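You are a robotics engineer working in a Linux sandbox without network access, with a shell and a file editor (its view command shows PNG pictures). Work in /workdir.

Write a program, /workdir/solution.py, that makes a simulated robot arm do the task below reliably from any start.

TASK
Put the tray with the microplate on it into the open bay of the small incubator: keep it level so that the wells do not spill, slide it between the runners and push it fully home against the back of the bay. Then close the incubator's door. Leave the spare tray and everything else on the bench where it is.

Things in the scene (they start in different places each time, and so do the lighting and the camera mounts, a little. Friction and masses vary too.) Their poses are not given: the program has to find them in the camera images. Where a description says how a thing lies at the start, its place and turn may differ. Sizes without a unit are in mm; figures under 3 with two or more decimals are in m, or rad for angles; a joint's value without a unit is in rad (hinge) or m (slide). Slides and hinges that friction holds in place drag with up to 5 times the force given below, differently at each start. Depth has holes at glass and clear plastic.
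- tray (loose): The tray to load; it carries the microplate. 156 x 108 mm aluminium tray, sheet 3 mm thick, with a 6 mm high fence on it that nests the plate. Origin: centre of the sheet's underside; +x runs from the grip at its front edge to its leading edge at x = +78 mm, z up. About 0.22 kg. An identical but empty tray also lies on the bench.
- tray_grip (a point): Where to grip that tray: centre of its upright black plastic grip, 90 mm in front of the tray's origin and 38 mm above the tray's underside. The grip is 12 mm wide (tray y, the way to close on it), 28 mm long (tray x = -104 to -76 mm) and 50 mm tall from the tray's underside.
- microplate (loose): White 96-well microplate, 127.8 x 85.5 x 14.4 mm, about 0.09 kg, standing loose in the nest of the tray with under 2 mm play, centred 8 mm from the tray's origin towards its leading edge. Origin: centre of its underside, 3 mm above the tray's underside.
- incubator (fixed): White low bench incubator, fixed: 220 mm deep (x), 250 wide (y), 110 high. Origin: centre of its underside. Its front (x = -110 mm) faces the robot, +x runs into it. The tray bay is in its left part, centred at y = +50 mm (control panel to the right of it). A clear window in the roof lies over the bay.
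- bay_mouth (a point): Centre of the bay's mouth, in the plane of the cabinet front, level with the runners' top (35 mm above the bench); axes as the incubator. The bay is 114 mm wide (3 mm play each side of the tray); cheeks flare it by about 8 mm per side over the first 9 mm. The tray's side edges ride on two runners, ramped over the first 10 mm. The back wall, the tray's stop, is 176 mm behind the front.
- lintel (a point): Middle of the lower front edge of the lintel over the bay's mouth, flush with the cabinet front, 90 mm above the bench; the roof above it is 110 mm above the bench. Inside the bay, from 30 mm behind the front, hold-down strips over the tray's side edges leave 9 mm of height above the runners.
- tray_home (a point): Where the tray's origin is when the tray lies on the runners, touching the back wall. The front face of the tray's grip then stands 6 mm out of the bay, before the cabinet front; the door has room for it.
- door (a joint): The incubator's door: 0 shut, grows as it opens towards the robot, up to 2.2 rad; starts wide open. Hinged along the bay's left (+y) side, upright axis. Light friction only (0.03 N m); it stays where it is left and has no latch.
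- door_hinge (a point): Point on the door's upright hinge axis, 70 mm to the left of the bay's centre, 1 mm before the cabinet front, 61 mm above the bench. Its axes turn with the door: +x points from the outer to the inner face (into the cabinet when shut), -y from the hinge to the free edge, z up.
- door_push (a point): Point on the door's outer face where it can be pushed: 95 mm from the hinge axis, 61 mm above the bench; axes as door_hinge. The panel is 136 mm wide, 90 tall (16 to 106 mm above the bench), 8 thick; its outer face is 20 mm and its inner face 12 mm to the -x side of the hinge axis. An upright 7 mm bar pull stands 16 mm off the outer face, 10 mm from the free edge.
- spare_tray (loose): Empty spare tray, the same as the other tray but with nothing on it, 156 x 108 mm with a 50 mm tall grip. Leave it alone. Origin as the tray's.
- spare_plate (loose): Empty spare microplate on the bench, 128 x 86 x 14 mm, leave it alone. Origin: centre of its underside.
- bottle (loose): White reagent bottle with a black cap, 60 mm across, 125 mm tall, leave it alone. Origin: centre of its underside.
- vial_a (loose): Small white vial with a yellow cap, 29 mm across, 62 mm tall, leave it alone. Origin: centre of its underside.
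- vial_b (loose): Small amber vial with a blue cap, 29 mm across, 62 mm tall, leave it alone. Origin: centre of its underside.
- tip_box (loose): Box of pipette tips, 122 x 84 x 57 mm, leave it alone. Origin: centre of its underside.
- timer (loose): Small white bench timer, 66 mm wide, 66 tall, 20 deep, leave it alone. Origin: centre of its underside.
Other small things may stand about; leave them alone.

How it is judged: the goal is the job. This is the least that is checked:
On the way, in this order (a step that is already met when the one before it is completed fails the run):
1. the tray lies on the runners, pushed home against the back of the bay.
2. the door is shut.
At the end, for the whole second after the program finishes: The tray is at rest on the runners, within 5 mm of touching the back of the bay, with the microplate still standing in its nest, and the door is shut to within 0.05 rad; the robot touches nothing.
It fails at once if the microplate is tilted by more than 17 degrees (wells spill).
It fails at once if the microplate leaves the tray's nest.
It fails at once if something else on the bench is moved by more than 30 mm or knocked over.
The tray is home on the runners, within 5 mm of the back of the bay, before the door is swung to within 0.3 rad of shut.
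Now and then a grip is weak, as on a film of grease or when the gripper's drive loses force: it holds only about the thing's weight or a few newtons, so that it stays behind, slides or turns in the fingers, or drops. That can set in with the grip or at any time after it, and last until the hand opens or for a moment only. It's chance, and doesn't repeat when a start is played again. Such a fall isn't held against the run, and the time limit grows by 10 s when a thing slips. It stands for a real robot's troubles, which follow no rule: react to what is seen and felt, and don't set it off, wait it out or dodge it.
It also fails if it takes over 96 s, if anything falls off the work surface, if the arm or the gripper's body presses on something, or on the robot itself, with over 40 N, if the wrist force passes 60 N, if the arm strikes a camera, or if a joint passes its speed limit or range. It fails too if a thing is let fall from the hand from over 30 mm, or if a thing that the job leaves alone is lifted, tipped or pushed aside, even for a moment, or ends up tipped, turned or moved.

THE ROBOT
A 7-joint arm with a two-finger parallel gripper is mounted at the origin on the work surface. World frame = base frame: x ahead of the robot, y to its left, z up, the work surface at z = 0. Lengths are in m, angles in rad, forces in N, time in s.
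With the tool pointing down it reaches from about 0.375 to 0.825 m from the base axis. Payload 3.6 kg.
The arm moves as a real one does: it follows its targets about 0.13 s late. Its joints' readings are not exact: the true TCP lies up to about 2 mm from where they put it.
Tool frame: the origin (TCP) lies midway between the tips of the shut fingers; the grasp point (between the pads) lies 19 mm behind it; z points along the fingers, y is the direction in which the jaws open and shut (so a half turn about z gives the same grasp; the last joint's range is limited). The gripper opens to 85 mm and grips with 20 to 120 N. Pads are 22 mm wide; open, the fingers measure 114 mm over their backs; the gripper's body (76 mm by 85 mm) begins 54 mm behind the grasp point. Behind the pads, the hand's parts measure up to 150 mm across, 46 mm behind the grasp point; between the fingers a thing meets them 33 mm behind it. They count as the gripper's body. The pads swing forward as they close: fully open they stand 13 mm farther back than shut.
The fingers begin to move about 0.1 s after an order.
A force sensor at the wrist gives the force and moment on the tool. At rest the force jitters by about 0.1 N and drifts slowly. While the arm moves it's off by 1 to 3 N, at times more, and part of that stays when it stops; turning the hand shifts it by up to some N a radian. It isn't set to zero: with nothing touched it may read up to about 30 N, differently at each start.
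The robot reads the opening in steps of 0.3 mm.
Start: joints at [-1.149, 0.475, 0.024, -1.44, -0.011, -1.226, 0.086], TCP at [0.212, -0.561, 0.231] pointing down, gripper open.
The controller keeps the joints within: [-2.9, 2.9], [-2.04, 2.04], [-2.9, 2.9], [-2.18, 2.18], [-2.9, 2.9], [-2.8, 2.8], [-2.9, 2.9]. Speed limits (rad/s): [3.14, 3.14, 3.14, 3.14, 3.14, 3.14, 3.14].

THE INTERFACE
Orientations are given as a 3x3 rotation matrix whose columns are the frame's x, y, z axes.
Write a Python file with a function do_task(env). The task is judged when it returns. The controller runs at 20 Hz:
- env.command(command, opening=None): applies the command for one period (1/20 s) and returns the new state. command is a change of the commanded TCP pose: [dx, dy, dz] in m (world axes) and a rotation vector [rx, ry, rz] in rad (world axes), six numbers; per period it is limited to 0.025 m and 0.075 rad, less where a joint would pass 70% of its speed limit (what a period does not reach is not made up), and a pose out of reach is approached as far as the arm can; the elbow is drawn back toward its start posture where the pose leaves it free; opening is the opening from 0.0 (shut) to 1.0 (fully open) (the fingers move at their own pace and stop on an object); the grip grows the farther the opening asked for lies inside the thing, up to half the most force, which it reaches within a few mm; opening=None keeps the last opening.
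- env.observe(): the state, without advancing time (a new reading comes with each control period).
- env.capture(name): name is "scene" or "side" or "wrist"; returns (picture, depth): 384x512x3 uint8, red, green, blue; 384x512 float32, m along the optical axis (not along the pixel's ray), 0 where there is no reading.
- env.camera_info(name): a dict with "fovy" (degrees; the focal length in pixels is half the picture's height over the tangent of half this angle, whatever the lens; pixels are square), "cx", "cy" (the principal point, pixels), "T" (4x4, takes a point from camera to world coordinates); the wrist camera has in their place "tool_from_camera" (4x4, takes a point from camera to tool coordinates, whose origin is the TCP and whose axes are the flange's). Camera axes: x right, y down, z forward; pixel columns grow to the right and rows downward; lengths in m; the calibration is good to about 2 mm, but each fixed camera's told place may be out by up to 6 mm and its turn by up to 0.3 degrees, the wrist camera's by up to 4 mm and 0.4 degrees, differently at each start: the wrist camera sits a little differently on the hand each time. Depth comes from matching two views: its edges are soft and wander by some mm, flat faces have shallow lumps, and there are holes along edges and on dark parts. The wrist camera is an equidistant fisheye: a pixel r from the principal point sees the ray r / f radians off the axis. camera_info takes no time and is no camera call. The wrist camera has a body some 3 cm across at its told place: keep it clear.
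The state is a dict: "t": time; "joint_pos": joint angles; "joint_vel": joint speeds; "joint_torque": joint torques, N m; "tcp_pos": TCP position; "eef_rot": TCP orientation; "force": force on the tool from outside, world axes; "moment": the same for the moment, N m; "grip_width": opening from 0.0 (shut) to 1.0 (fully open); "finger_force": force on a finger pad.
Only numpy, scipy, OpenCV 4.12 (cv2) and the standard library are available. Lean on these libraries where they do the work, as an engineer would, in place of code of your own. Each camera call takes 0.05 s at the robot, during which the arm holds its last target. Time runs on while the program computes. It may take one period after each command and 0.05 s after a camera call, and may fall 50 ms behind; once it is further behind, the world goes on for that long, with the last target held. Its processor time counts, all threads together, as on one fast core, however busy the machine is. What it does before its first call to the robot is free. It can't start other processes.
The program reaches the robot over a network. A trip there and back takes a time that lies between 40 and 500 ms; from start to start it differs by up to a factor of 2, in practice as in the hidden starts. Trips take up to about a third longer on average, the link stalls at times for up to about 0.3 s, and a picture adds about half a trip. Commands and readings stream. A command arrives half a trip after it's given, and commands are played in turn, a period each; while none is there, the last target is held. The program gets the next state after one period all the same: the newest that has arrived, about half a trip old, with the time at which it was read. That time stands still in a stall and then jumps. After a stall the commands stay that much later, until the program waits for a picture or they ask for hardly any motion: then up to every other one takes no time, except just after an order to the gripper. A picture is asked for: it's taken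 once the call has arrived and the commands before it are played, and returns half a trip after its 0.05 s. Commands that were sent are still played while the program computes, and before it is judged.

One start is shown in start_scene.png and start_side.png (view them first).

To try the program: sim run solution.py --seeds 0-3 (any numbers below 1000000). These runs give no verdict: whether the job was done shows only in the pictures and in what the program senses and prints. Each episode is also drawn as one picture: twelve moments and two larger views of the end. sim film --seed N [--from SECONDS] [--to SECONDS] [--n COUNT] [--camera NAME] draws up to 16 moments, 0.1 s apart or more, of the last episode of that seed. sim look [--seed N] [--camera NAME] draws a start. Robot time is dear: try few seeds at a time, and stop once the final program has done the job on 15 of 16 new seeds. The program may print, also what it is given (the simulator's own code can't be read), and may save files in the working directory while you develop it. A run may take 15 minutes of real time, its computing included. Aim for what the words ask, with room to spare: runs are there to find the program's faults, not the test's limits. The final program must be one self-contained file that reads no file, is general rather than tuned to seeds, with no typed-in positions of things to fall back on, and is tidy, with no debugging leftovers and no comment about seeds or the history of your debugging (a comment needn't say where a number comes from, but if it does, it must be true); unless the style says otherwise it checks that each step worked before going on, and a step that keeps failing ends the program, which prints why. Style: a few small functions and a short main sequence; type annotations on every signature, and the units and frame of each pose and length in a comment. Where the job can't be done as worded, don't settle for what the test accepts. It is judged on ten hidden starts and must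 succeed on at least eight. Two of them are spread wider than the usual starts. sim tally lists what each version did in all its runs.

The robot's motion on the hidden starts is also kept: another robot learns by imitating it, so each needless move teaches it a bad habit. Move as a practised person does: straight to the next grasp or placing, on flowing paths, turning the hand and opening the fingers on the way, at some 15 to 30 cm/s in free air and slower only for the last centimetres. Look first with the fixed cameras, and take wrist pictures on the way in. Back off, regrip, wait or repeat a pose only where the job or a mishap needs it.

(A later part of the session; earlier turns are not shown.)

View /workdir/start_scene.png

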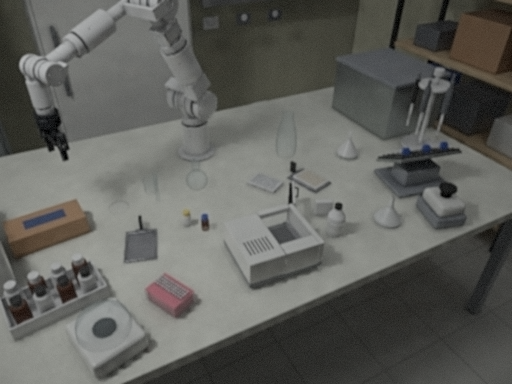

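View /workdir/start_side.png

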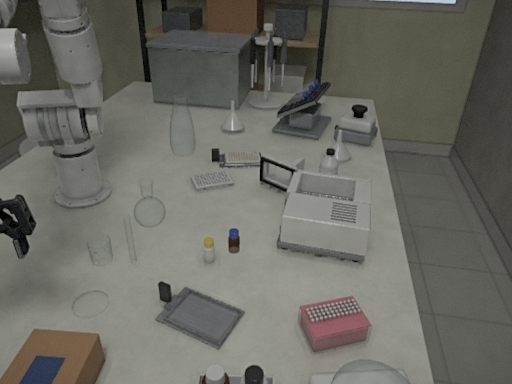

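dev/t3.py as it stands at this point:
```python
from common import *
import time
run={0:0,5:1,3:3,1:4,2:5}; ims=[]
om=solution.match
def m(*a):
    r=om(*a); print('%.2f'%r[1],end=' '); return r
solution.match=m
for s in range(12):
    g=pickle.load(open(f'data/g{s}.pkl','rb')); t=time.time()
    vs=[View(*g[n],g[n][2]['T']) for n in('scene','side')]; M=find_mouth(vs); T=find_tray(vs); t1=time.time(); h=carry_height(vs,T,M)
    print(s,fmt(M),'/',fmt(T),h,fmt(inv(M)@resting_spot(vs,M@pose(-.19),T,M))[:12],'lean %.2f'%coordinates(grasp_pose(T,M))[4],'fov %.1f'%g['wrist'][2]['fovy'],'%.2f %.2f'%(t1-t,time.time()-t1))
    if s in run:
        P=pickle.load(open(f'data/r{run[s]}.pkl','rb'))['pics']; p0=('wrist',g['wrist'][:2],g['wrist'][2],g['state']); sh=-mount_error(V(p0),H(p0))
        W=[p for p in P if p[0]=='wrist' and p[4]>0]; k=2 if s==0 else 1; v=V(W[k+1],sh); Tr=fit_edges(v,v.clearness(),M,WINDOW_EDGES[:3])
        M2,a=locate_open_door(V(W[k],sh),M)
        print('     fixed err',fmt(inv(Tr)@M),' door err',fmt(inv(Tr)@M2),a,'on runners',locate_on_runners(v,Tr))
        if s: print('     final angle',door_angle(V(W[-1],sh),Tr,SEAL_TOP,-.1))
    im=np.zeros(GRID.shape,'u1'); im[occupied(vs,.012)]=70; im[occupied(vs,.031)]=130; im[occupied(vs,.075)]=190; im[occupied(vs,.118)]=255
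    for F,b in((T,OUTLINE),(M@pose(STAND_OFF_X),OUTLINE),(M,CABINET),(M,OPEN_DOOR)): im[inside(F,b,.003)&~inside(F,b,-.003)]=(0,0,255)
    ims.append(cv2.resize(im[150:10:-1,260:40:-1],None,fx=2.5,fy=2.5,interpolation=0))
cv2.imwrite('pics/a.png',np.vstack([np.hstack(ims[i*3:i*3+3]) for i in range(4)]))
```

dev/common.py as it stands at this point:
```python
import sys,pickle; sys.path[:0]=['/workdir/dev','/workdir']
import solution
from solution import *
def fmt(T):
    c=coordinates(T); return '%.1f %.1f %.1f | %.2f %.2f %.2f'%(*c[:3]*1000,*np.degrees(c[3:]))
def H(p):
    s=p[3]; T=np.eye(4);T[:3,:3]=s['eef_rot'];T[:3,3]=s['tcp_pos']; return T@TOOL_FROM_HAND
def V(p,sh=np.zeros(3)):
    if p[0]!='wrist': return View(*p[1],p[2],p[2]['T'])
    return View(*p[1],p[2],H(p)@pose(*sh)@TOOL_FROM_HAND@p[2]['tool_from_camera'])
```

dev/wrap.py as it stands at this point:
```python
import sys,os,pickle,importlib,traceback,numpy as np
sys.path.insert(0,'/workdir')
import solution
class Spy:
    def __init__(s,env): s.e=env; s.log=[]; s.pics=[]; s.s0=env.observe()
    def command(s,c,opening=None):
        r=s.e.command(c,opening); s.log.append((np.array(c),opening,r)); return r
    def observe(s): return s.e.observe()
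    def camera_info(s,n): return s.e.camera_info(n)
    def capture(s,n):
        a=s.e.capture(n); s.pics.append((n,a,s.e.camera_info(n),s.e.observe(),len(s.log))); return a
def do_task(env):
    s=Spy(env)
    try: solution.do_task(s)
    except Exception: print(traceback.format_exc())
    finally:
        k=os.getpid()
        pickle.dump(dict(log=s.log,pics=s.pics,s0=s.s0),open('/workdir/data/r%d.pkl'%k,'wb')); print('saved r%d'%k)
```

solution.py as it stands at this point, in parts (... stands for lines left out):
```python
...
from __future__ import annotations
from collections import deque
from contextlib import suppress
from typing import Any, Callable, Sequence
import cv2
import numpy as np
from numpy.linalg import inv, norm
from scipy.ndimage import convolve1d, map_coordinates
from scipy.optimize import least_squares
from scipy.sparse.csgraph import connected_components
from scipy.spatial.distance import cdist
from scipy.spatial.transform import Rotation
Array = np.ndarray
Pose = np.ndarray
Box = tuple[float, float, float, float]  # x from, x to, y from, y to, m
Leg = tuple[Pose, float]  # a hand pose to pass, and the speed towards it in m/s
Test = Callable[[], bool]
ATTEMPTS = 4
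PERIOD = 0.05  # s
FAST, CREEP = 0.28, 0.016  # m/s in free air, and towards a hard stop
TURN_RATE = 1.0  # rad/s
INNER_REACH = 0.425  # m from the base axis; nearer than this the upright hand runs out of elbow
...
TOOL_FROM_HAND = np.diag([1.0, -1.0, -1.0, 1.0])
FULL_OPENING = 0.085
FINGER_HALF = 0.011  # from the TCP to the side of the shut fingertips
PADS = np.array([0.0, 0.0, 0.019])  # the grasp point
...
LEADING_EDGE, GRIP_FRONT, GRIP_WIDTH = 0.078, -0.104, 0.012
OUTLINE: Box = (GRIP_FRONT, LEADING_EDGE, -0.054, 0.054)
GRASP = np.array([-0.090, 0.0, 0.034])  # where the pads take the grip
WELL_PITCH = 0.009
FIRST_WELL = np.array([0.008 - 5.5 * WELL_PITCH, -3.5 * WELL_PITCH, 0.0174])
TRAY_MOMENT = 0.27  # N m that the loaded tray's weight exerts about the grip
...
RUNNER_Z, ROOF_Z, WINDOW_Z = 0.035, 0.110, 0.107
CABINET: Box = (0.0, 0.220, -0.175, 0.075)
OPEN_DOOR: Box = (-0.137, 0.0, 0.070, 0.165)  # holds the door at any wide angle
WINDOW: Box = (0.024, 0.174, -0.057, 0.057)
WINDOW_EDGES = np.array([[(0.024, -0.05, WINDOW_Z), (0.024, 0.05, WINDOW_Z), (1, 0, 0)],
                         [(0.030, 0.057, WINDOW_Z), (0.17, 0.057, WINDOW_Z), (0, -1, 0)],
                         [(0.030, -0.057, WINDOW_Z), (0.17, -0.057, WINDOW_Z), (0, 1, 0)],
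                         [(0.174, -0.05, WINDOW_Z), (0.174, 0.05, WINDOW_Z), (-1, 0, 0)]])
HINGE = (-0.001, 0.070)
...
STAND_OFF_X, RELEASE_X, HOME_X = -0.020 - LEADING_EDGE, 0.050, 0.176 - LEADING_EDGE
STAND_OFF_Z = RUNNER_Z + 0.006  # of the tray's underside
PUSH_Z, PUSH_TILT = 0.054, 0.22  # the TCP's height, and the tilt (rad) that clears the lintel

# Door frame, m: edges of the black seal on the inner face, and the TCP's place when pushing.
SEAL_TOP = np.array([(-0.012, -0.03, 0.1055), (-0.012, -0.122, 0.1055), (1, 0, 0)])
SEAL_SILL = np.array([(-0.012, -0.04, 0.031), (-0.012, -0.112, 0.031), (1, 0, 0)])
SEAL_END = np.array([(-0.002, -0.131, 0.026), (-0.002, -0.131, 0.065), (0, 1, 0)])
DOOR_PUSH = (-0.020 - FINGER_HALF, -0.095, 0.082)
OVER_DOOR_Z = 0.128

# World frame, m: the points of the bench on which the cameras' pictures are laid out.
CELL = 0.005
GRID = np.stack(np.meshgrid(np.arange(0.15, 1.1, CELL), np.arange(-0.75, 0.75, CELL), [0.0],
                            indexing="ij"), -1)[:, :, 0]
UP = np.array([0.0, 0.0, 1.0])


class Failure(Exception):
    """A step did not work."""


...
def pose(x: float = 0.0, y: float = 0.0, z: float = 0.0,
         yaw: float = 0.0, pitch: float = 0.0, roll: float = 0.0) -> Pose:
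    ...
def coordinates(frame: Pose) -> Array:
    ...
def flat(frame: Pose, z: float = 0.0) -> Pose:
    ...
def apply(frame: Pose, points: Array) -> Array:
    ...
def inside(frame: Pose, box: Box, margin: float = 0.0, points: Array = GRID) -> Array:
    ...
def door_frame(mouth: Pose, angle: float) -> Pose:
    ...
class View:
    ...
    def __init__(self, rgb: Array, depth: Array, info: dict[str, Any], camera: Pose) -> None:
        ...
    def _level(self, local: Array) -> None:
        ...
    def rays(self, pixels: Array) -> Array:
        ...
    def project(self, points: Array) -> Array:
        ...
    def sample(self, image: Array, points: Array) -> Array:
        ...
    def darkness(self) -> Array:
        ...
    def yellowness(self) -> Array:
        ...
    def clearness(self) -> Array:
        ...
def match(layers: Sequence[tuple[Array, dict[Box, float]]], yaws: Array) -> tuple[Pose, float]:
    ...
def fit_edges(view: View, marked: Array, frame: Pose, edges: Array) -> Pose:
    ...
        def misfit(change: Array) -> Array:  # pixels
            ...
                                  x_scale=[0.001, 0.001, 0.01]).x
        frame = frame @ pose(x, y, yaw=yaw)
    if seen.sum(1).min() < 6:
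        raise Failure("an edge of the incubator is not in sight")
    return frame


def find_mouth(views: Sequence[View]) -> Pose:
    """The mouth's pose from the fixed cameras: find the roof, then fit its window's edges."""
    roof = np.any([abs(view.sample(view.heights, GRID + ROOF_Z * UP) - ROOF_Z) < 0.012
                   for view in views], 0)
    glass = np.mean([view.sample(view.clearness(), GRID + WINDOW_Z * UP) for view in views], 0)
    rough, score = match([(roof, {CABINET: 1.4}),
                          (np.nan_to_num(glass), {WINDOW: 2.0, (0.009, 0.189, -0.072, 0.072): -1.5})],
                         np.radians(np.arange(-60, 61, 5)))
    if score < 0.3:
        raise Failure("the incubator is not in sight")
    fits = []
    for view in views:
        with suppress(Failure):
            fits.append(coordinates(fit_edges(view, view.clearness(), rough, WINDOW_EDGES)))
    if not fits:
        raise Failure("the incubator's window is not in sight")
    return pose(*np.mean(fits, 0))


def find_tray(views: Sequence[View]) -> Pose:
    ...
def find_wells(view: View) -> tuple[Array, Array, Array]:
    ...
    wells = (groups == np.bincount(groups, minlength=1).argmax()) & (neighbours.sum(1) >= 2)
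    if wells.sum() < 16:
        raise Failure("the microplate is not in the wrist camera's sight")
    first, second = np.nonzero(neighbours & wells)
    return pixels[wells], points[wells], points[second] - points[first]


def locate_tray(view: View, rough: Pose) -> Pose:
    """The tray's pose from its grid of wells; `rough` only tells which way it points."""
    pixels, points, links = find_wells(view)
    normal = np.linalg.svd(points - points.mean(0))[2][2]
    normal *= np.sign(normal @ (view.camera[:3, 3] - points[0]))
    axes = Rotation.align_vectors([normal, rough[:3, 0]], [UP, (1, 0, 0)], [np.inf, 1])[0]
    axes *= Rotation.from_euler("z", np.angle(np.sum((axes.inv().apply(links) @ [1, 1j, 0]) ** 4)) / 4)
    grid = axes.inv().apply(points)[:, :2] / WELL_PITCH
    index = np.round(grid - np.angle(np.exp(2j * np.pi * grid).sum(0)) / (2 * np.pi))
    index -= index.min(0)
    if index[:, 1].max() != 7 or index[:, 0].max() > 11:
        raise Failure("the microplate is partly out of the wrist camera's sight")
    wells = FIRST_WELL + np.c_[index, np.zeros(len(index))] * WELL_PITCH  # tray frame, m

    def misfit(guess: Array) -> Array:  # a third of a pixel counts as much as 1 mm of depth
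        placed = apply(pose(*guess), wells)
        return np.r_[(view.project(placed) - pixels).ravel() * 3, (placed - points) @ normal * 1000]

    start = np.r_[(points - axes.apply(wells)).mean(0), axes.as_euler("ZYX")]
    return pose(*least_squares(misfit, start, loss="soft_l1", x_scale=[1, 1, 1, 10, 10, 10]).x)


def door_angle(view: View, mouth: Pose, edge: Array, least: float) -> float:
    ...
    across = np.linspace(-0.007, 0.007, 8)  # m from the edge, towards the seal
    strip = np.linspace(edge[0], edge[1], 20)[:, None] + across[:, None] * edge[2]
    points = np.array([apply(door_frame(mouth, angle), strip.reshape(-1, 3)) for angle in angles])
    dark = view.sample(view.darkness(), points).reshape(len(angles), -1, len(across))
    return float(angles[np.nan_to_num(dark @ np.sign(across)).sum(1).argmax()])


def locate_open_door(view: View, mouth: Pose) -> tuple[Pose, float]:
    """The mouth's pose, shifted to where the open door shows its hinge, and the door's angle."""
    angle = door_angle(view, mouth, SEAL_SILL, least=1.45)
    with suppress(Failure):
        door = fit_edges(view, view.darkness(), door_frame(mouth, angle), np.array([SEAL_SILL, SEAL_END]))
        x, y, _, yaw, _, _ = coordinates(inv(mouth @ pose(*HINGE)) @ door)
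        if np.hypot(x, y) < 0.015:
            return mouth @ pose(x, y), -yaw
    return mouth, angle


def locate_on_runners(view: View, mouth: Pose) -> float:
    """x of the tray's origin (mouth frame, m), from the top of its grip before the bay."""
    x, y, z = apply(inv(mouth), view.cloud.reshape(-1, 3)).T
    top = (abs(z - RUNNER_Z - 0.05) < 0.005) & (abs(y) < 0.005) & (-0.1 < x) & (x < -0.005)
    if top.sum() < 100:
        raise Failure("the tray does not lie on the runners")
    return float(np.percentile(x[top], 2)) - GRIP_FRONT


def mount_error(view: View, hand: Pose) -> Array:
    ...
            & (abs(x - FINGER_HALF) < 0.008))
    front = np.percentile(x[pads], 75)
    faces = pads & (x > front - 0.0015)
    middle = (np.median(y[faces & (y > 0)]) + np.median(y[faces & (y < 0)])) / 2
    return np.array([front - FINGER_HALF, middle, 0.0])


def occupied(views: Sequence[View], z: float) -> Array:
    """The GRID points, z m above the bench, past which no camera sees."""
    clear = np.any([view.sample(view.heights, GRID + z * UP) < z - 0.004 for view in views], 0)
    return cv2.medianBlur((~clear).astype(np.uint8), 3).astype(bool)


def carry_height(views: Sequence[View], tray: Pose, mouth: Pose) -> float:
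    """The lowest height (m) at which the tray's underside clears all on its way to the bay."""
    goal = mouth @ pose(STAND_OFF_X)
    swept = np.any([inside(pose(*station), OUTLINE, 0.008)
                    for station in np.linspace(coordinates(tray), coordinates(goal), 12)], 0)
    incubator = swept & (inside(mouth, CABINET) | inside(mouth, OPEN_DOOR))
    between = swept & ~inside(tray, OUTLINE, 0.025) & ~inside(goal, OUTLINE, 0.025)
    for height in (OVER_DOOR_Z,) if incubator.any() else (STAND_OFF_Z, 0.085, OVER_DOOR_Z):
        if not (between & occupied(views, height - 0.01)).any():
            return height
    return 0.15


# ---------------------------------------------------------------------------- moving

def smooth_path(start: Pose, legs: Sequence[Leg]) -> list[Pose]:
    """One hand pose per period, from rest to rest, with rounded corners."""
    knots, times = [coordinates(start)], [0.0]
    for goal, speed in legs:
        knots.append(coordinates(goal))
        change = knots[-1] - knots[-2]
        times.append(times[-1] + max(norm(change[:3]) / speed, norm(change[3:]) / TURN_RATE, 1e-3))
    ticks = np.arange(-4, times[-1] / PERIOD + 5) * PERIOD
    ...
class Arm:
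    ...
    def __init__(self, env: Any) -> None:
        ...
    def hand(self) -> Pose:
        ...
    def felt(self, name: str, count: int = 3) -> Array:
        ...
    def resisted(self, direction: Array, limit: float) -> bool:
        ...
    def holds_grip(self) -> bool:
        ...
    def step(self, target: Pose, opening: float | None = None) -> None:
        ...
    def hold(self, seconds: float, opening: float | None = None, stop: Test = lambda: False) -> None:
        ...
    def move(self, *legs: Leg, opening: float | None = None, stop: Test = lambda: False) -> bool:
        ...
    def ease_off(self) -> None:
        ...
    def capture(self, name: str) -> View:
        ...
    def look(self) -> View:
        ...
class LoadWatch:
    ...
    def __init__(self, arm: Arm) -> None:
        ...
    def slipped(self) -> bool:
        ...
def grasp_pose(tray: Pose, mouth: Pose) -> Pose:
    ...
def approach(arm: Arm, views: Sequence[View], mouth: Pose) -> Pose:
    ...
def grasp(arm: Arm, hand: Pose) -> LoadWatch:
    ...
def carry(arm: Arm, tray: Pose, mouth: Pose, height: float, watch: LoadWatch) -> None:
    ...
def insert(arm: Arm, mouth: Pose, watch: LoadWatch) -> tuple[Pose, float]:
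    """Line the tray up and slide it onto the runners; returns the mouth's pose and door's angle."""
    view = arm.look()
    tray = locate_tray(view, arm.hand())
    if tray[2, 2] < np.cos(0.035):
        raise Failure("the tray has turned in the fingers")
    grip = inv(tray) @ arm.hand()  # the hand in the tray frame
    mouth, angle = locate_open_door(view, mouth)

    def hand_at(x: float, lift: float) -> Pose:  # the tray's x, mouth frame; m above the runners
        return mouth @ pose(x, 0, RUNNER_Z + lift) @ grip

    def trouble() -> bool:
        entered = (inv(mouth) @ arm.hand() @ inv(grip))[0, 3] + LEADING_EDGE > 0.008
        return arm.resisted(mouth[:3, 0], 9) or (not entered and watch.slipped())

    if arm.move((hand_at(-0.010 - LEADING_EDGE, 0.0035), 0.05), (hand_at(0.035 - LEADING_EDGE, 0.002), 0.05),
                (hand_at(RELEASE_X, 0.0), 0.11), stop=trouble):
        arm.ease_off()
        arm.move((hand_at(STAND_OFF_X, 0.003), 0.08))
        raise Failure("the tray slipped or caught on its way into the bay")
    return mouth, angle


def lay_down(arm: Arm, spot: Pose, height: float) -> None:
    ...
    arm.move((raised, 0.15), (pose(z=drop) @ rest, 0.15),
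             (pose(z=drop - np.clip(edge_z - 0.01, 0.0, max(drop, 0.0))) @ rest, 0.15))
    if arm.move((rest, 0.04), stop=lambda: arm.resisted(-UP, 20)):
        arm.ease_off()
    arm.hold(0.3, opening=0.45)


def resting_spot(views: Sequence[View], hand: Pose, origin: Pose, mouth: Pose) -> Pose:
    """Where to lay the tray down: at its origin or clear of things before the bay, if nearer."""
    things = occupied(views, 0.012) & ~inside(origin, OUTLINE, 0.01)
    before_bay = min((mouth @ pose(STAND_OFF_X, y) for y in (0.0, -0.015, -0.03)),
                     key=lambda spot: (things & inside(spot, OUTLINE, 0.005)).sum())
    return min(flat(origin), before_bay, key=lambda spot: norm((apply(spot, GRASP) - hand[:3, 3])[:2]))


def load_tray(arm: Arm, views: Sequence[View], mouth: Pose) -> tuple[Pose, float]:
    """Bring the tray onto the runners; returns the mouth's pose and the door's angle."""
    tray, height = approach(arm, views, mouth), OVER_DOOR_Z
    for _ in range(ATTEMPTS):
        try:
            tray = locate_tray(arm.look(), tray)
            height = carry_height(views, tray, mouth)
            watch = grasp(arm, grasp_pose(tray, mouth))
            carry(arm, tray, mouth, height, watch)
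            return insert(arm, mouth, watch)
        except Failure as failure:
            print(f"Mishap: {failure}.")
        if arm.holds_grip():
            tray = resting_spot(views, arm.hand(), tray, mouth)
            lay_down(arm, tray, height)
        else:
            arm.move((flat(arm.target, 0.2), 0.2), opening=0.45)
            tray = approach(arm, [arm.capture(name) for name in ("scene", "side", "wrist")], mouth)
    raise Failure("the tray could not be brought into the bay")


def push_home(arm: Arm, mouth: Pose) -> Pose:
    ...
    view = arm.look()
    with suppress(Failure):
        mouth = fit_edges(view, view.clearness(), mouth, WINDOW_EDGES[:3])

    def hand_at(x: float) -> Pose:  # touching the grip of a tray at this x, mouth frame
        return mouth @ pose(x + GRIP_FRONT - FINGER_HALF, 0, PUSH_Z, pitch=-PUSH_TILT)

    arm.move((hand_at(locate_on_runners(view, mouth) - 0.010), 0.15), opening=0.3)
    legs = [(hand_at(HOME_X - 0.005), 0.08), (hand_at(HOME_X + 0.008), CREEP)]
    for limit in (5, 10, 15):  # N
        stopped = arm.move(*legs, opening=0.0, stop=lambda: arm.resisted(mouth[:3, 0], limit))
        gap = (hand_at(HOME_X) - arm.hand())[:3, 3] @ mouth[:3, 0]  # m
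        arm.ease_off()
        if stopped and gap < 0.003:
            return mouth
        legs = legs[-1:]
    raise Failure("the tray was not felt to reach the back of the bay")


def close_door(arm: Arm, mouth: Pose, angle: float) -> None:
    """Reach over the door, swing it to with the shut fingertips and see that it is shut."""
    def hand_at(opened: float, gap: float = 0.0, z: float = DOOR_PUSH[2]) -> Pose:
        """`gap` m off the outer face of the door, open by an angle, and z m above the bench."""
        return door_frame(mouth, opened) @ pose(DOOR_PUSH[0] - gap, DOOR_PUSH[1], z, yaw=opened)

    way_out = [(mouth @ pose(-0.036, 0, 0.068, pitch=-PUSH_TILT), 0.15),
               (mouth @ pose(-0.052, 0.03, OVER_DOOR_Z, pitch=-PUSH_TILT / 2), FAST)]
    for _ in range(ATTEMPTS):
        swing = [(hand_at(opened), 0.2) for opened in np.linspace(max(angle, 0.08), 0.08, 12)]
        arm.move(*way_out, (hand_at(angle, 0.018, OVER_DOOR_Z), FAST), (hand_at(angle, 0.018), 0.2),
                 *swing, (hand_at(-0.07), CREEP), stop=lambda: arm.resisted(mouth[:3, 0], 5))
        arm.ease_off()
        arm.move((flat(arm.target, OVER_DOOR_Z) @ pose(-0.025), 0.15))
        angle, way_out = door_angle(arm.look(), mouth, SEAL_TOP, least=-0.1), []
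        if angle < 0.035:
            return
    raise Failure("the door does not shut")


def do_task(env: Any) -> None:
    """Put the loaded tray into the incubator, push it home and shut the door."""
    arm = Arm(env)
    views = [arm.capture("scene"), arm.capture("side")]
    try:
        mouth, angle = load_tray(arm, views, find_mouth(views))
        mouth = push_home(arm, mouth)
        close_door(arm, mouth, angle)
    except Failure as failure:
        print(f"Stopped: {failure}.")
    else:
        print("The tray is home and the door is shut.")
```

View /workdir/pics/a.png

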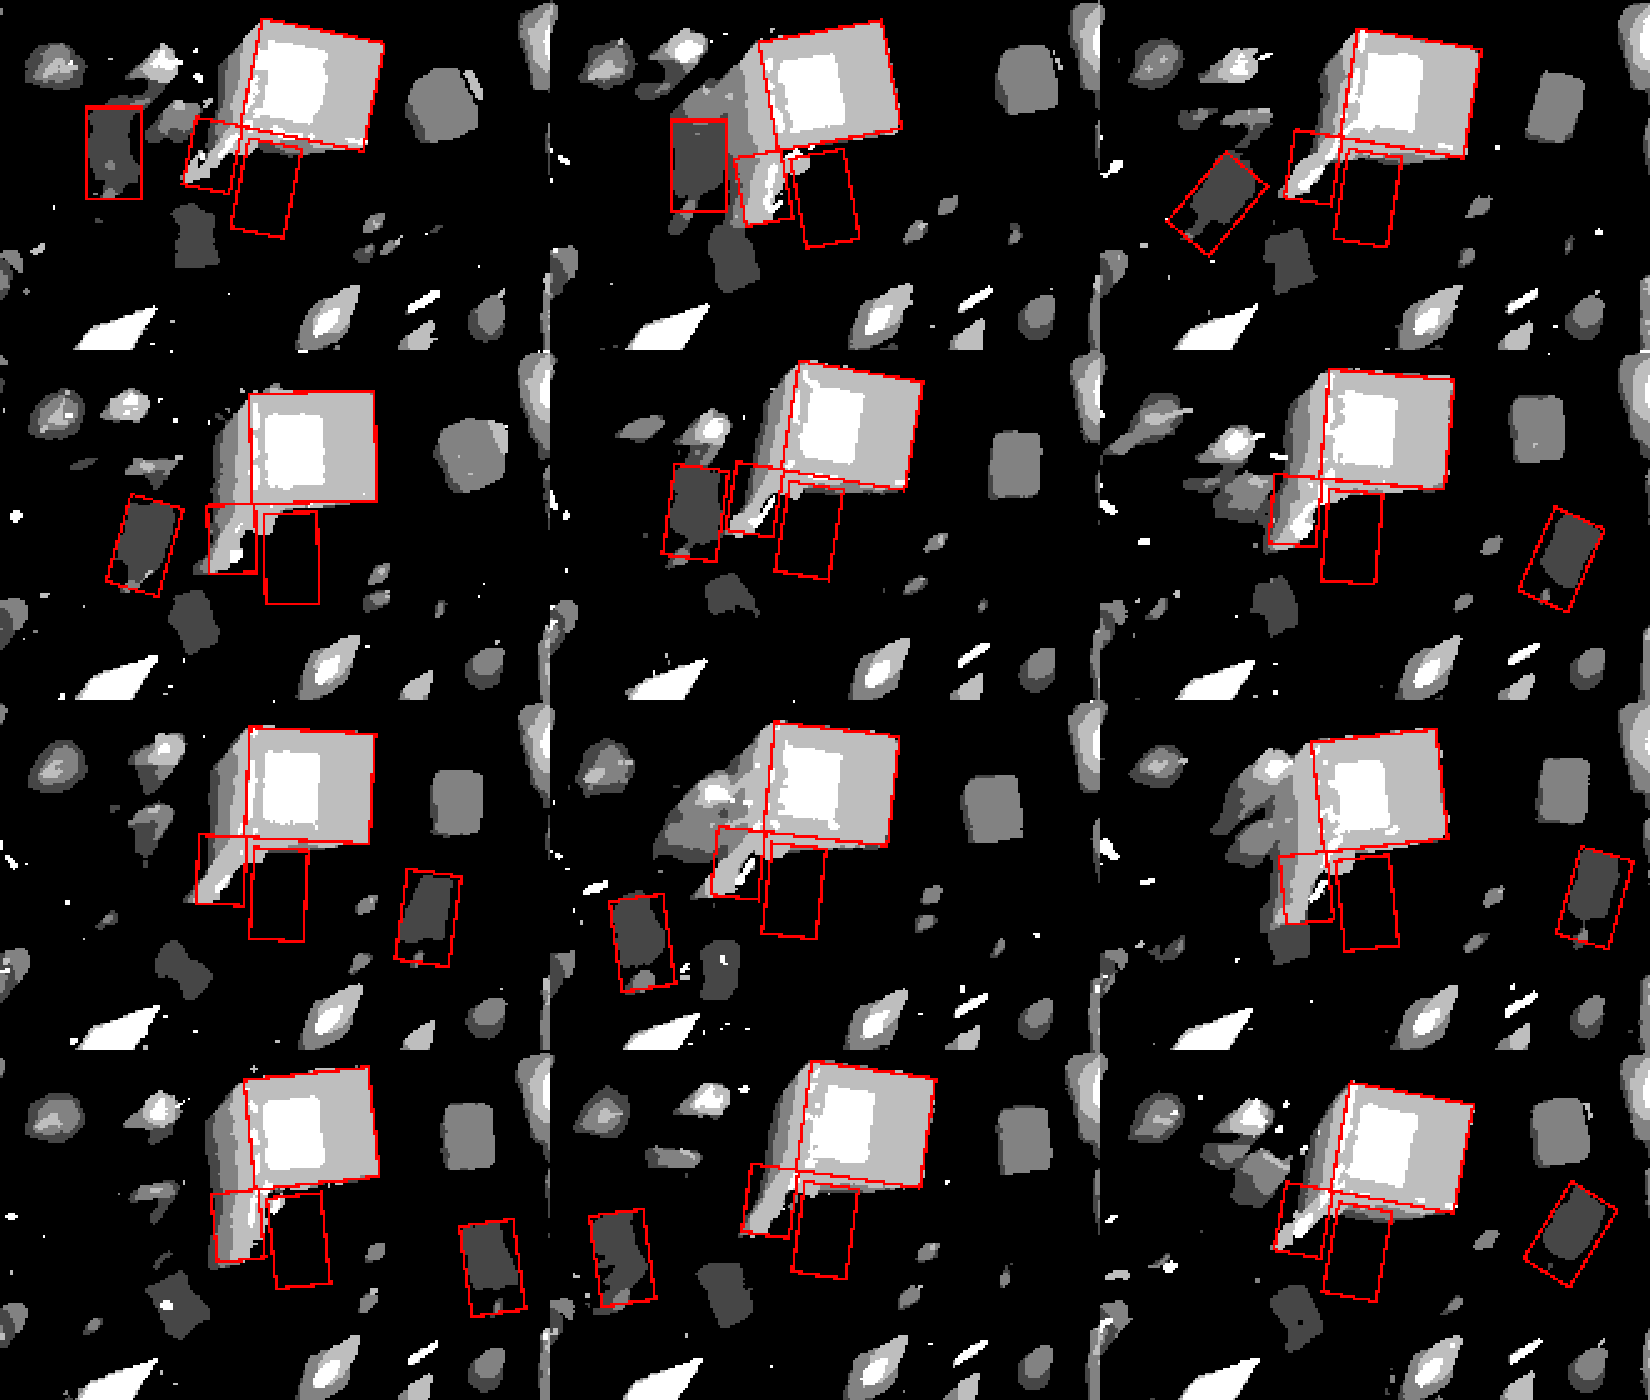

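```bash
cd /workdir; python - <<'E'
s=open('solution.py').read()
def rep(a,b):
    global s
    assert s.count(a)==1,a
    s=s.replace(a,b)
i=s.index('def occupied'); j=s.index('def carry_height')
s=s[:i]+'''def incubator_area(mouth: Pose, margin: float = 0.0) -> Array:
    """The GRID points under the cabinet and its open door, with a margin in m."""
    return inside(mouth, CABINET, margin) | inside(mouth, OPEN_DOOR, margin)


def other_things(views: Sequence[View], mouth: Pose, z: float) -> Array:
    """The GRID points, away from the incubator, past which no camera sees at a height of z m."""
    clear = np.any([view.sample(view.heights, GRID + z * UP) < z - 0.004 for view in views], 0)
    solid = cv2.morphologyEx((~clear).astype(np.uint8), cv2.MORPH_OPEN, np.ones((3, 3), np.uint8))
    return (solid > 0) & ~incubator_area(mouth, 0.035)


'''+s[j:]
rep('''    incubator = swept & (inside(mouth, CABINET) | inside(mouth, OPEN_DOOR))
    between = swept & ~inside(tray, OUTLINE, 0.025) & ~inside(goal, OUTLINE, 0.025)
    for height in (OVER_DOOR_Z,) if incubator.any() else (STAND_OFF_Z, 0.085, OVER_DOOR_Z):
        if not (between & occupied(views, height - 0.01)).any():
''','''    between = swept & ~inside(tray, OUTLINE, 0.015) & ~inside(goal, OUTLINE, 0.015)
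    over_incubator = (swept & incubator_area(mouth)).any()
    for height in (OVER_DOOR_Z,) if over_incubator else (STAND_OFF_Z, 0.085, OVER_DOOR_Z):
        if not (between & other_things(views, mouth, height - 0.015)).any():
''')
rep("occupied(views, 0.012)","other_things(views, mouth, 0.012)")
open('solution.py','w').write(s)
E
sed -i 's/occupied(vs,/other_things(vs,M,/g; s/\.031/.026/; s/\.075/.07/; s/\.118/.113/' dev/t3.py; OMP_NUM_THREADS=1 python dev/t3.py | grep -v '^  '
```

View /workdir/pics/a.png

```text
0.76 0.19 0 635.6 -1.4 0.0 | -11.45 0.00 0.00 / 610.0 325.0 0.0 | 0.00 0.00 0.00 0.128 -98.0 0.0 0. lean 0.00 fov 64.4 1.51 0.13
0.77 0.26 1 614.8 22.5 0.0 | 10.24 0.00 0.00 / 585.0 255.0 0.0 | 0.00 0.00 0.00 0.128 -98.0 0.0 0. lean 0.00 fov 64.4 1.52 0.12
0.77 0.25 2 616.1 -0.8 0.0 | -9.44 0.00 0.00 / 505.0 310.0 0.0 | -40.00 0.00 0.00 0.128 -98.0 -0.0 0 lean 0.00 fov 64.4 1.43 0.11
0.77 0.31 3 596.8 -26.5 0.0 | 1.70 0.00 0.00 / 525.0 260.0 0.0 | -16.00 0.00 0.00 0.128 -98.0 0.0 0. lean 0.05 fov 64.4 1.39 0.12
0.77 0.22 4 651.2 16.3 0.0 | -9.54 0.00 0.00 / 590.0 260.0 0.0 | -8.00 0.00 0.00 0.128 -98.0 -0.0 0 lean 0.00 fov 64.4 1.23 0.09
0.80 0.33 5 639.2 38.7 0.0 | -5.24 0.00 0.00 / 495.0 -375.0 0.0 | -24.00 0.00 0.00 0.085 -98.0 0.0 0. lean 0.00 fov 64.4 1.01 0.09
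0.80 0.30 6 624.7 -10.6 0.0 | -3.12 0.00 0.00 / 480.0 -305.0 0.0 | -8.00 0.00 0.00 0.085 -98.0 0.0 0. lean 0.00 fov 64.4 0.89 0.09
0.79 0.21 7 631.1 52.4 0.0 | -6.42 0.00 0.00 / 430.0 370.0 0.0 | 8.00 0.00 0.00 0.15 -98.0 -30.0  lean 0.00 fov 64.4 0.87 0.07
0.78 0.29 8 607.3 31.0 0.0 | 6.27 0.00 0.00 / 520.0 -440.0 0.0 | -16.00 0.00 0.00 0.085 -98.0 0.0 0. lean 0.01 fov 64.4 0.98 0.09
0.77 0.28 9 631.5 -32.6 0.0 | 6.06 0.00 0.00 / 480.0 -430.0 0.0 | 8.00 0.00 0.00 0.085 -98.0 0.0 0. lean 0.00 fov 64.4 0.91 0.09
0.78 0.14 10 652.2 -13.4 0.0 | -8.13 0.00 0.00 / 500.0 410.0 0.0 | 8.00 0.00 0.00 0.128 -98.0 0.0 0. lean 0.00 fov 64.4 0.93 0.07
0.77 0.28 11 608.3 18.1 0.0 | -10.39 0.00 0.00 / 545.0 -395.0 0.0 | -32.00 0.00 0.00 0.128 -98.0 -30.0  lean 0.00 fov 64.4 0.89 0.07
```

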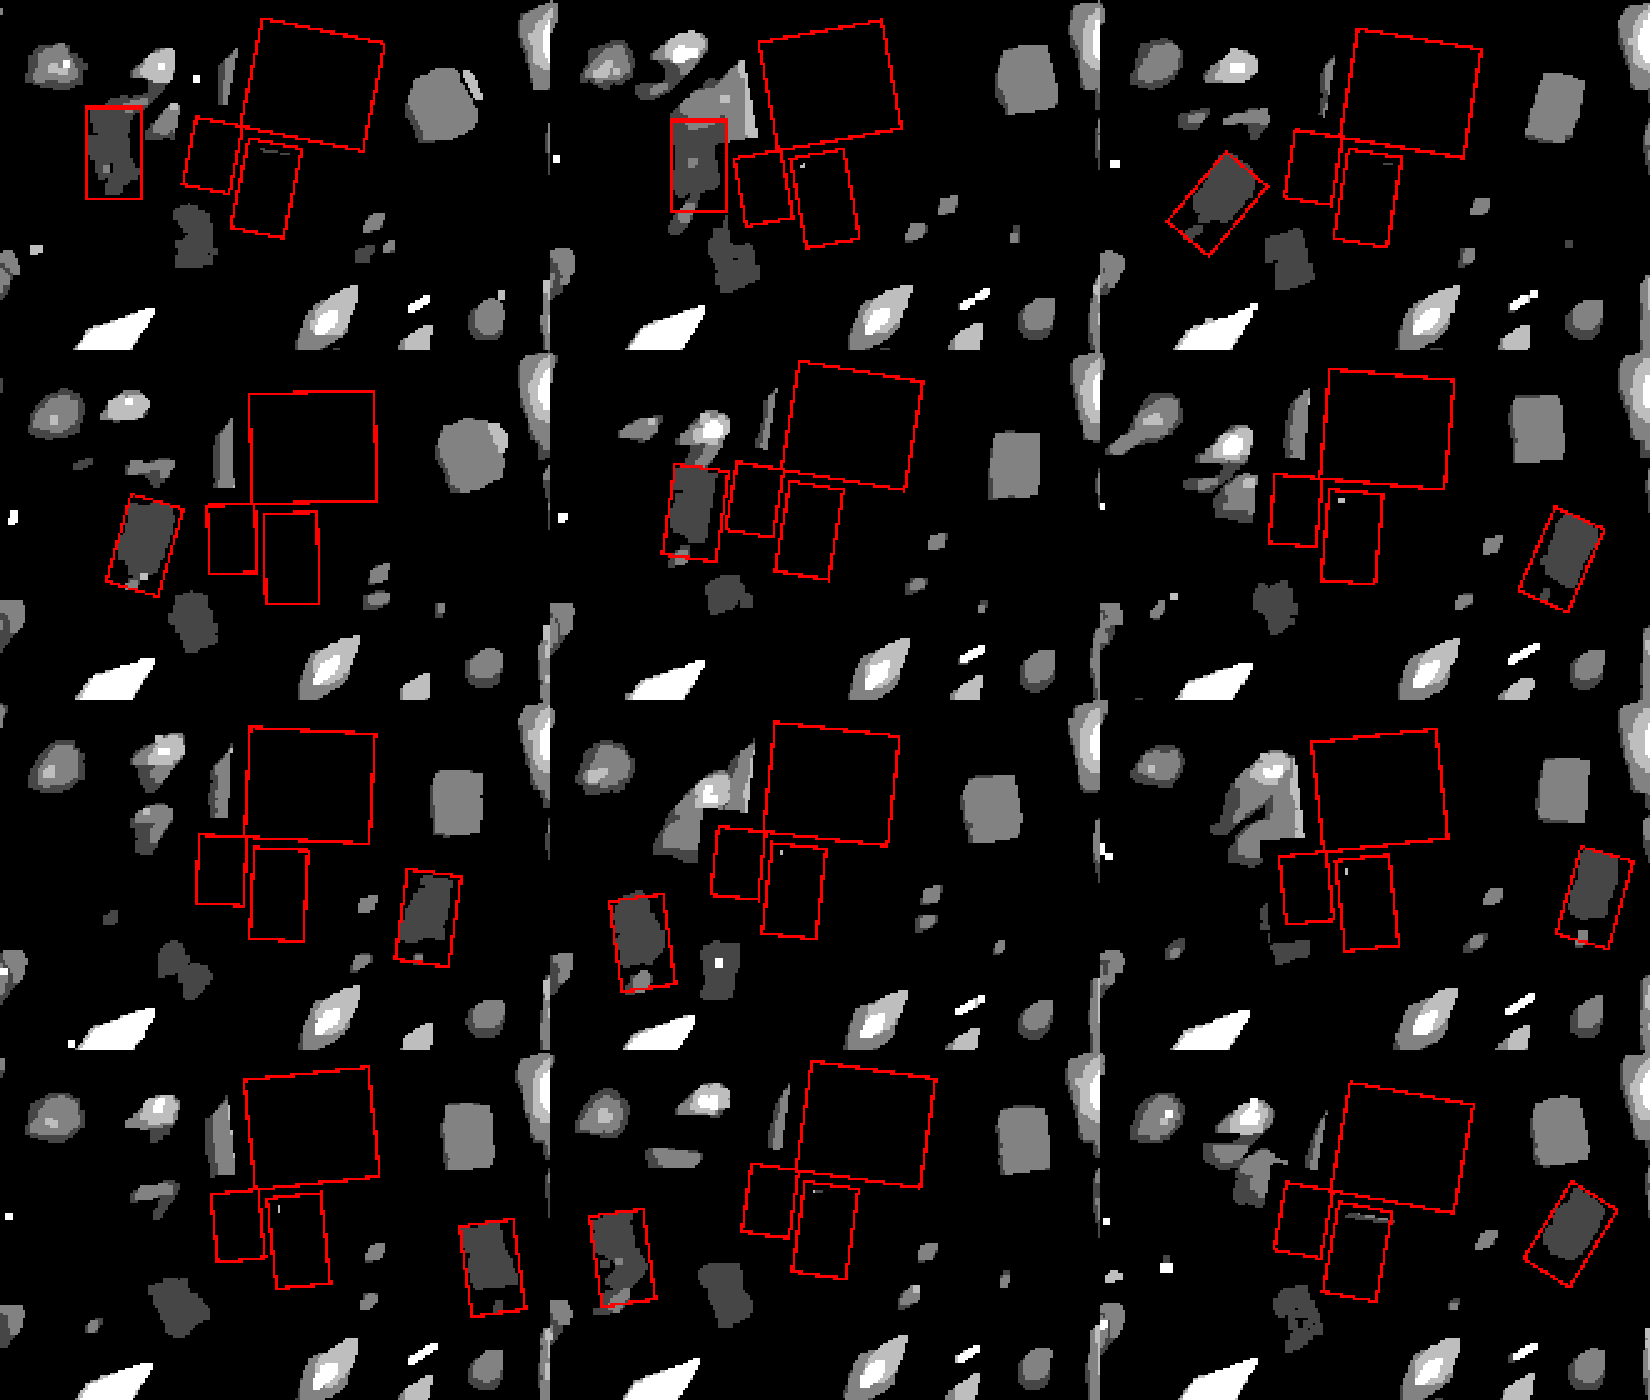

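```bash
cd /workdir; python - <<'E'
s=open('solution.py').read()
def rep(a,b):
    global s
    assert s.count(a)==1,a
    s=s.replace(a,b)
def sec(a,b,new):
    global s
    i=s.index(a); j=s.index(b,i); s=s[:i]+new+s[j:]
sec('def incubator_area','# ------','''def occupied(views: Sequence[View], z: float) -> Array:
    """The GRID points past which no camera sees at a height of z m."""
    clear = np.any([view.sample(view.heights, GRID + z * UP) < z - 0.004 for view in views], 0)
    return cv2.morphologyEx((~clear).astype(np.uint8), cv2.MORPH_OPEN, np.ones((3, 3), np.uint8)) > 0


def carry_height(views: Sequence[View], tray: Pose, mouth: Pose) -> float:
    """The height (m) at which the tray's underside clears all on its way to the bay."""
    def incubator(margin: float) -> Array:
        return inside(mouth, CABINET, margin) | inside(mouth, OPEN_DOOR, margin)

    goal = mouth @ pose(STAND_OFF_X)
    if norm((goal - tray)[:2, 3]) < 0.025:
        return STAND_OFF_Z
    swept = np.any([inside(pose(*station), OUTLINE, 0.008)
                    for station in np.linspace(coordinates(tray), coordinates(goal), 12)], 0)
    between = swept & ~incubator(0.035) & ~inside(tray, OUTLINE) & ~inside(goal, OUTLINE)
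    for height in (OVER_DOOR_Z,) if (swept & incubator(0.0)).any() else (OVER_VIALS_Z, OVER_DOOR_Z):
        if not (between & occupied(views, height - 0.015)).any():
            return height
    return OVER_BOTTLE_Z


''')
rep("OVER_DOOR_Z = 0.128\n","")
rep("UP = np.array","OVER_VIALS_Z, OVER_DOOR_Z, OVER_BOTTLE_Z = 0.085, 0.128, 0.148  # heights for passing over\nUP = np.array")
rep("# World frame, m: the points of the bench on which the cameras' pictures are laid out.","# World frame, m. GRID holds the points of the bench on which pictures are laid out.")
sec('def resting_spot','def load_tray','')
rep('''            tray = resting_spot(views, arm.hand(), tray, mouth)
''','''            tray = min(flat(tray), mouth @ pose(STAND_OFF_X),  # the nearer of two clear spots
                       key=lambda spot: norm(apply(spot, GRASP) - arm.target[:3, 3]))
''')
open('solution.py','w').write(s)
E
cat > dev/wrap.py <<'E'
import sys,os,pickle,traceback,numpy as np
sys.path[:0]=['/workdir','/workdir/dev']
import solution
from common import fmt
from numpy.linalg import inv
class Spy:
    def __init__(s,env): s.e=env; s.log=[]; s.pics=[]; s.s0=s.s=env.observe(); s.hook=None
    def command(s,c,opening=None):
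        if s.hook: opening=s.hook(s,opening)
        r=s.s=s.e.command(c,opening); s.log.append((np.array(c),opening,r)); return r
    def observe(s): return s.e.observe()
    def camera_info(s,n): return s.e.camera_info(n)
    def capture(s,n):
        a=s.e.capture(n); s.pics.append((n,a,s.e.camera_info(n),s.e.observe(),len(s.log))); return a
ORIG={}
def trace(spy,name,f):
    o=ORIG.setdefault(name,getattr(solution,name))
    def w(*a,**k):
        r=o(*a,**k); print('%.1f'%spy.s['t'],name,f(a,r)); return r
    setattr(solution,name,w)
def do_task(env,hook=None):
    s=Spy(env); s.hook=hook; G={}
    def door(a,r): G['fix']=a[1]; return fmt(inv(a[1])@r[0])+' angle %.2f'%r[1]
    trace(s,'find_mouth',lambda a,r:fmt(r)); trace(s,'locate_tray',lambda a,r:fmt(r)+' // '+fmt(inv(a[1])@r)); trace(s,'carry_height',lambda a,r:r)
    trace(s,'locate_open_door',door); trace(s,'locate_on_runners',lambda a,r:round(r,4))
    trace(s,'push_home',lambda a,r:'window-door '+fmt(inv(a[1])@r)+' window-fixed '+fmt(inv(G['fix'])@r)); trace(s,'lay_down',lambda a,r:'')
    trace(s,'close_door',lambda a,r:'')
    try: solution.do_task(s)
    except Exception: print(traceback.format_exc())
    finally:
        k=os.getpid()
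        pickle.dump(dict(log=s.log,pics=s.pics,s0=s.s0),open('/workdir/data/r%d.pkl'%k,'wb')); print('saved r%d'%k)
E
cat > dev/check.py <<'E'
"""Independent end check from the last wrist picture: wells seen through the window, and the door."""
from common import *
def check(k):
    P=pickle.load(open(f'data/r{k}.pkl','rb'))['pics']; sh=-mount_error(V(P[0]),H(P[0])); M=find_mouth([V(p) for p in P[1:3]])
    v=V(P[-1],sh); M=fit_edges(v,v.clearness(),M,WINDOW_EDGES[:3]); h=M@pose(HOME_X,0,RUNNER_Z)
    rays=v.rays(np.dstack(np.indices(v.depth.shape)[::-1])); d=((RUNNER_Z+.0174-v.camera[2,3])/(rays@v.camera[2,:3])).astype('f4')
    a=door_angle(v,M,SEAL_TOP,-.1); v.depth=np.where(np.isnan(v.depth),d,v.depth)
    print(k,'plate vs home',fmt(inv(h)@locate_tray(v,h)).split('|')[0],'door %.2f'%a)
for k in sys.argv[1:]:
    try: check(k)
    except Exception as e: print(k,'check failed',repr(e))
E
sim run dev/wrap.py --seeds 6-9
```

```text
seed 6: ran (18.3 s, 0.4 s of it while the program computed)
  peaks (forces smoothed over 0.04 s; joint_speed as a share of its limit): {'wrist_N': 20.44, 'joint_speed': 0.33}
  printed:
    0.0 find_mouth 624.9 -10.1 0.0 | -3.16 0.00 0.00
    2.5 locate_tray 476.7 -298.0 0.2 | -6.65 0.00 0.05 // -4.2 6.5 0.2 | 1.35 0.00 0.05
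    2.5 carry_height 0.085
    6.6 locate_tray 529.9 -3.7 43.2 | -2.74 -0.11 -0.12 // 94.0 1.3 -14.3 | 0.46 -0.04 -0.13
    6.6 locate_open_door -4.5 -2.7 0.0 | 0.00 0.00 0.00 angle 2.00
    9.2 locate_on_runners 0.0482
    11.6 push_home window-door 1.8 2.9 0.0 | 0.75 0.00 0.00 window-fixed -2.7 0.1 0.0 | 0.75 0.00 0.00
    16.8 close_door 
    The tray is home and the door is shut.
    saved r11673
seed 7: ran (21.04 s, 0.41 s of it while the program computed)
  peaks (forces smoothed over 0.04 s; joint_speed as a share of its limit): {'wrist_N': 18.27, 'joint_speed': 0.33}
  printed:
    0.0 find_mouth 631.2 52.3 0.0 | -6.45 0.00 0.00
    4.6 locate_tray 432.6 381.0 0.3 | 20.09 -0.04 -0.02 // 4.1 10.5 0.3 | 12.09 -0.04 -0.02
    4.6 carry_height 0.148
    9.2 locate_tray 535.7 58.9 43.3 | -6.56 -0.15 0.02 // 93.2 -1.5 -14.4 | 0.23 -0.08 -0.01
    9.2 locate_open_door -2.9 1.9 0.0 | 0.00 0.00 0.00 angle 1.99
    11.9 locate_on_runners 0.0477
    14.4 push_home window-door 2.0 -1.7 0.0 | 0.79 0.00 0.00 window-fixed -0.9 0.1 0.0 | 0.79 0.00 0.00
    19.6 close_door 
    The tray is home and the door is shut.
    saved r11675
seed 8: ran (19.13 s, 0.49 s of it while the program computed)
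  peaks (forces smoothed over 0.04 s; joint_speed as a share of its limit): {'wrist_N': 23.69, 'joint_speed': 0.34}
  printed:
    0.0 find_mouth 607.2 30.0 0.0 | 6.63 0.00 0.00
    2.5 locate_tray 520.9 -432.8 0.1 | -11.04 0.10 0.01 // -1.2 7.2 0.1 | 4.96 0.10 0.01
    2.5 carry_height 0.085
    7.0 locate_tray 510.7 17.5 42.5 | 6.64 -0.07 -0.01 // 92.6 -1.8 -13.8 | -0.00 -0.79 -0.01
    7.0 locate_open_door -5.0 2.4 0.0 | -0.00 0.00 0.00 angle 2.01
    9.7 locate_on_runners 0.0492
    12.3 push_home window-door 1.1 4.0 0.0 | 0.04 0.00 0.00 window-fixed -3.9 6.4 0.0 | 0.04 0.00 0.00
    17.6 close_door 
    The tray is home and the door is shut.
    saved r11678
seed 9: ran (19.04 s, 0.43 s of it while the program computed)
  peaks (forces smoothed over 0.04 s; joint_speed as a share of its limit): {'wrist_N': 20.52, 'joint_speed': 0.32}
  printed:
    0.0 find_mouth 631.3 -32.6 0.0 | 6.40 0.00 0.00
    2.7 locate_tray 482.3 -422.8 0.2 | 12.72 -0.09 0.03 // 3.3 6.8 0.2 | 4.72 -0.09 0.03
    2.7 carry_height 0.085
    7.1 locate_tray 534.9 -45.1 43.3 | 6.17 -0.15 -0.09 // 92.2 -1.9 -14.1 | -0.12 -0.08 -0.09
    7.1 locate_open_door -0.3 0.3 0.0 | 0.00 0.00 0.00 angle 1.79
    9.9 locate_on_runners 0.0485
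    12.4 push_home window-door 2.0 -1.0 0.0 | 0.40 0.00 0.00 window-fixed 1.7 -0.7 0.0 | 0.40 0.00 0.00
    17.5 close_door 
    The tray is home and the door is shut.
    saved r11677
seed 6 drawn, picture: /workdir/pics/film_23_6.png
seed 7 drawn, picture: /workdir/pics/film_23_7.png
seed 8 drawn, picture: /workdir/pics/film_23_8.png
seed 9 drawn, picture: /workdir/pics/film_23_9.png
4 run
```

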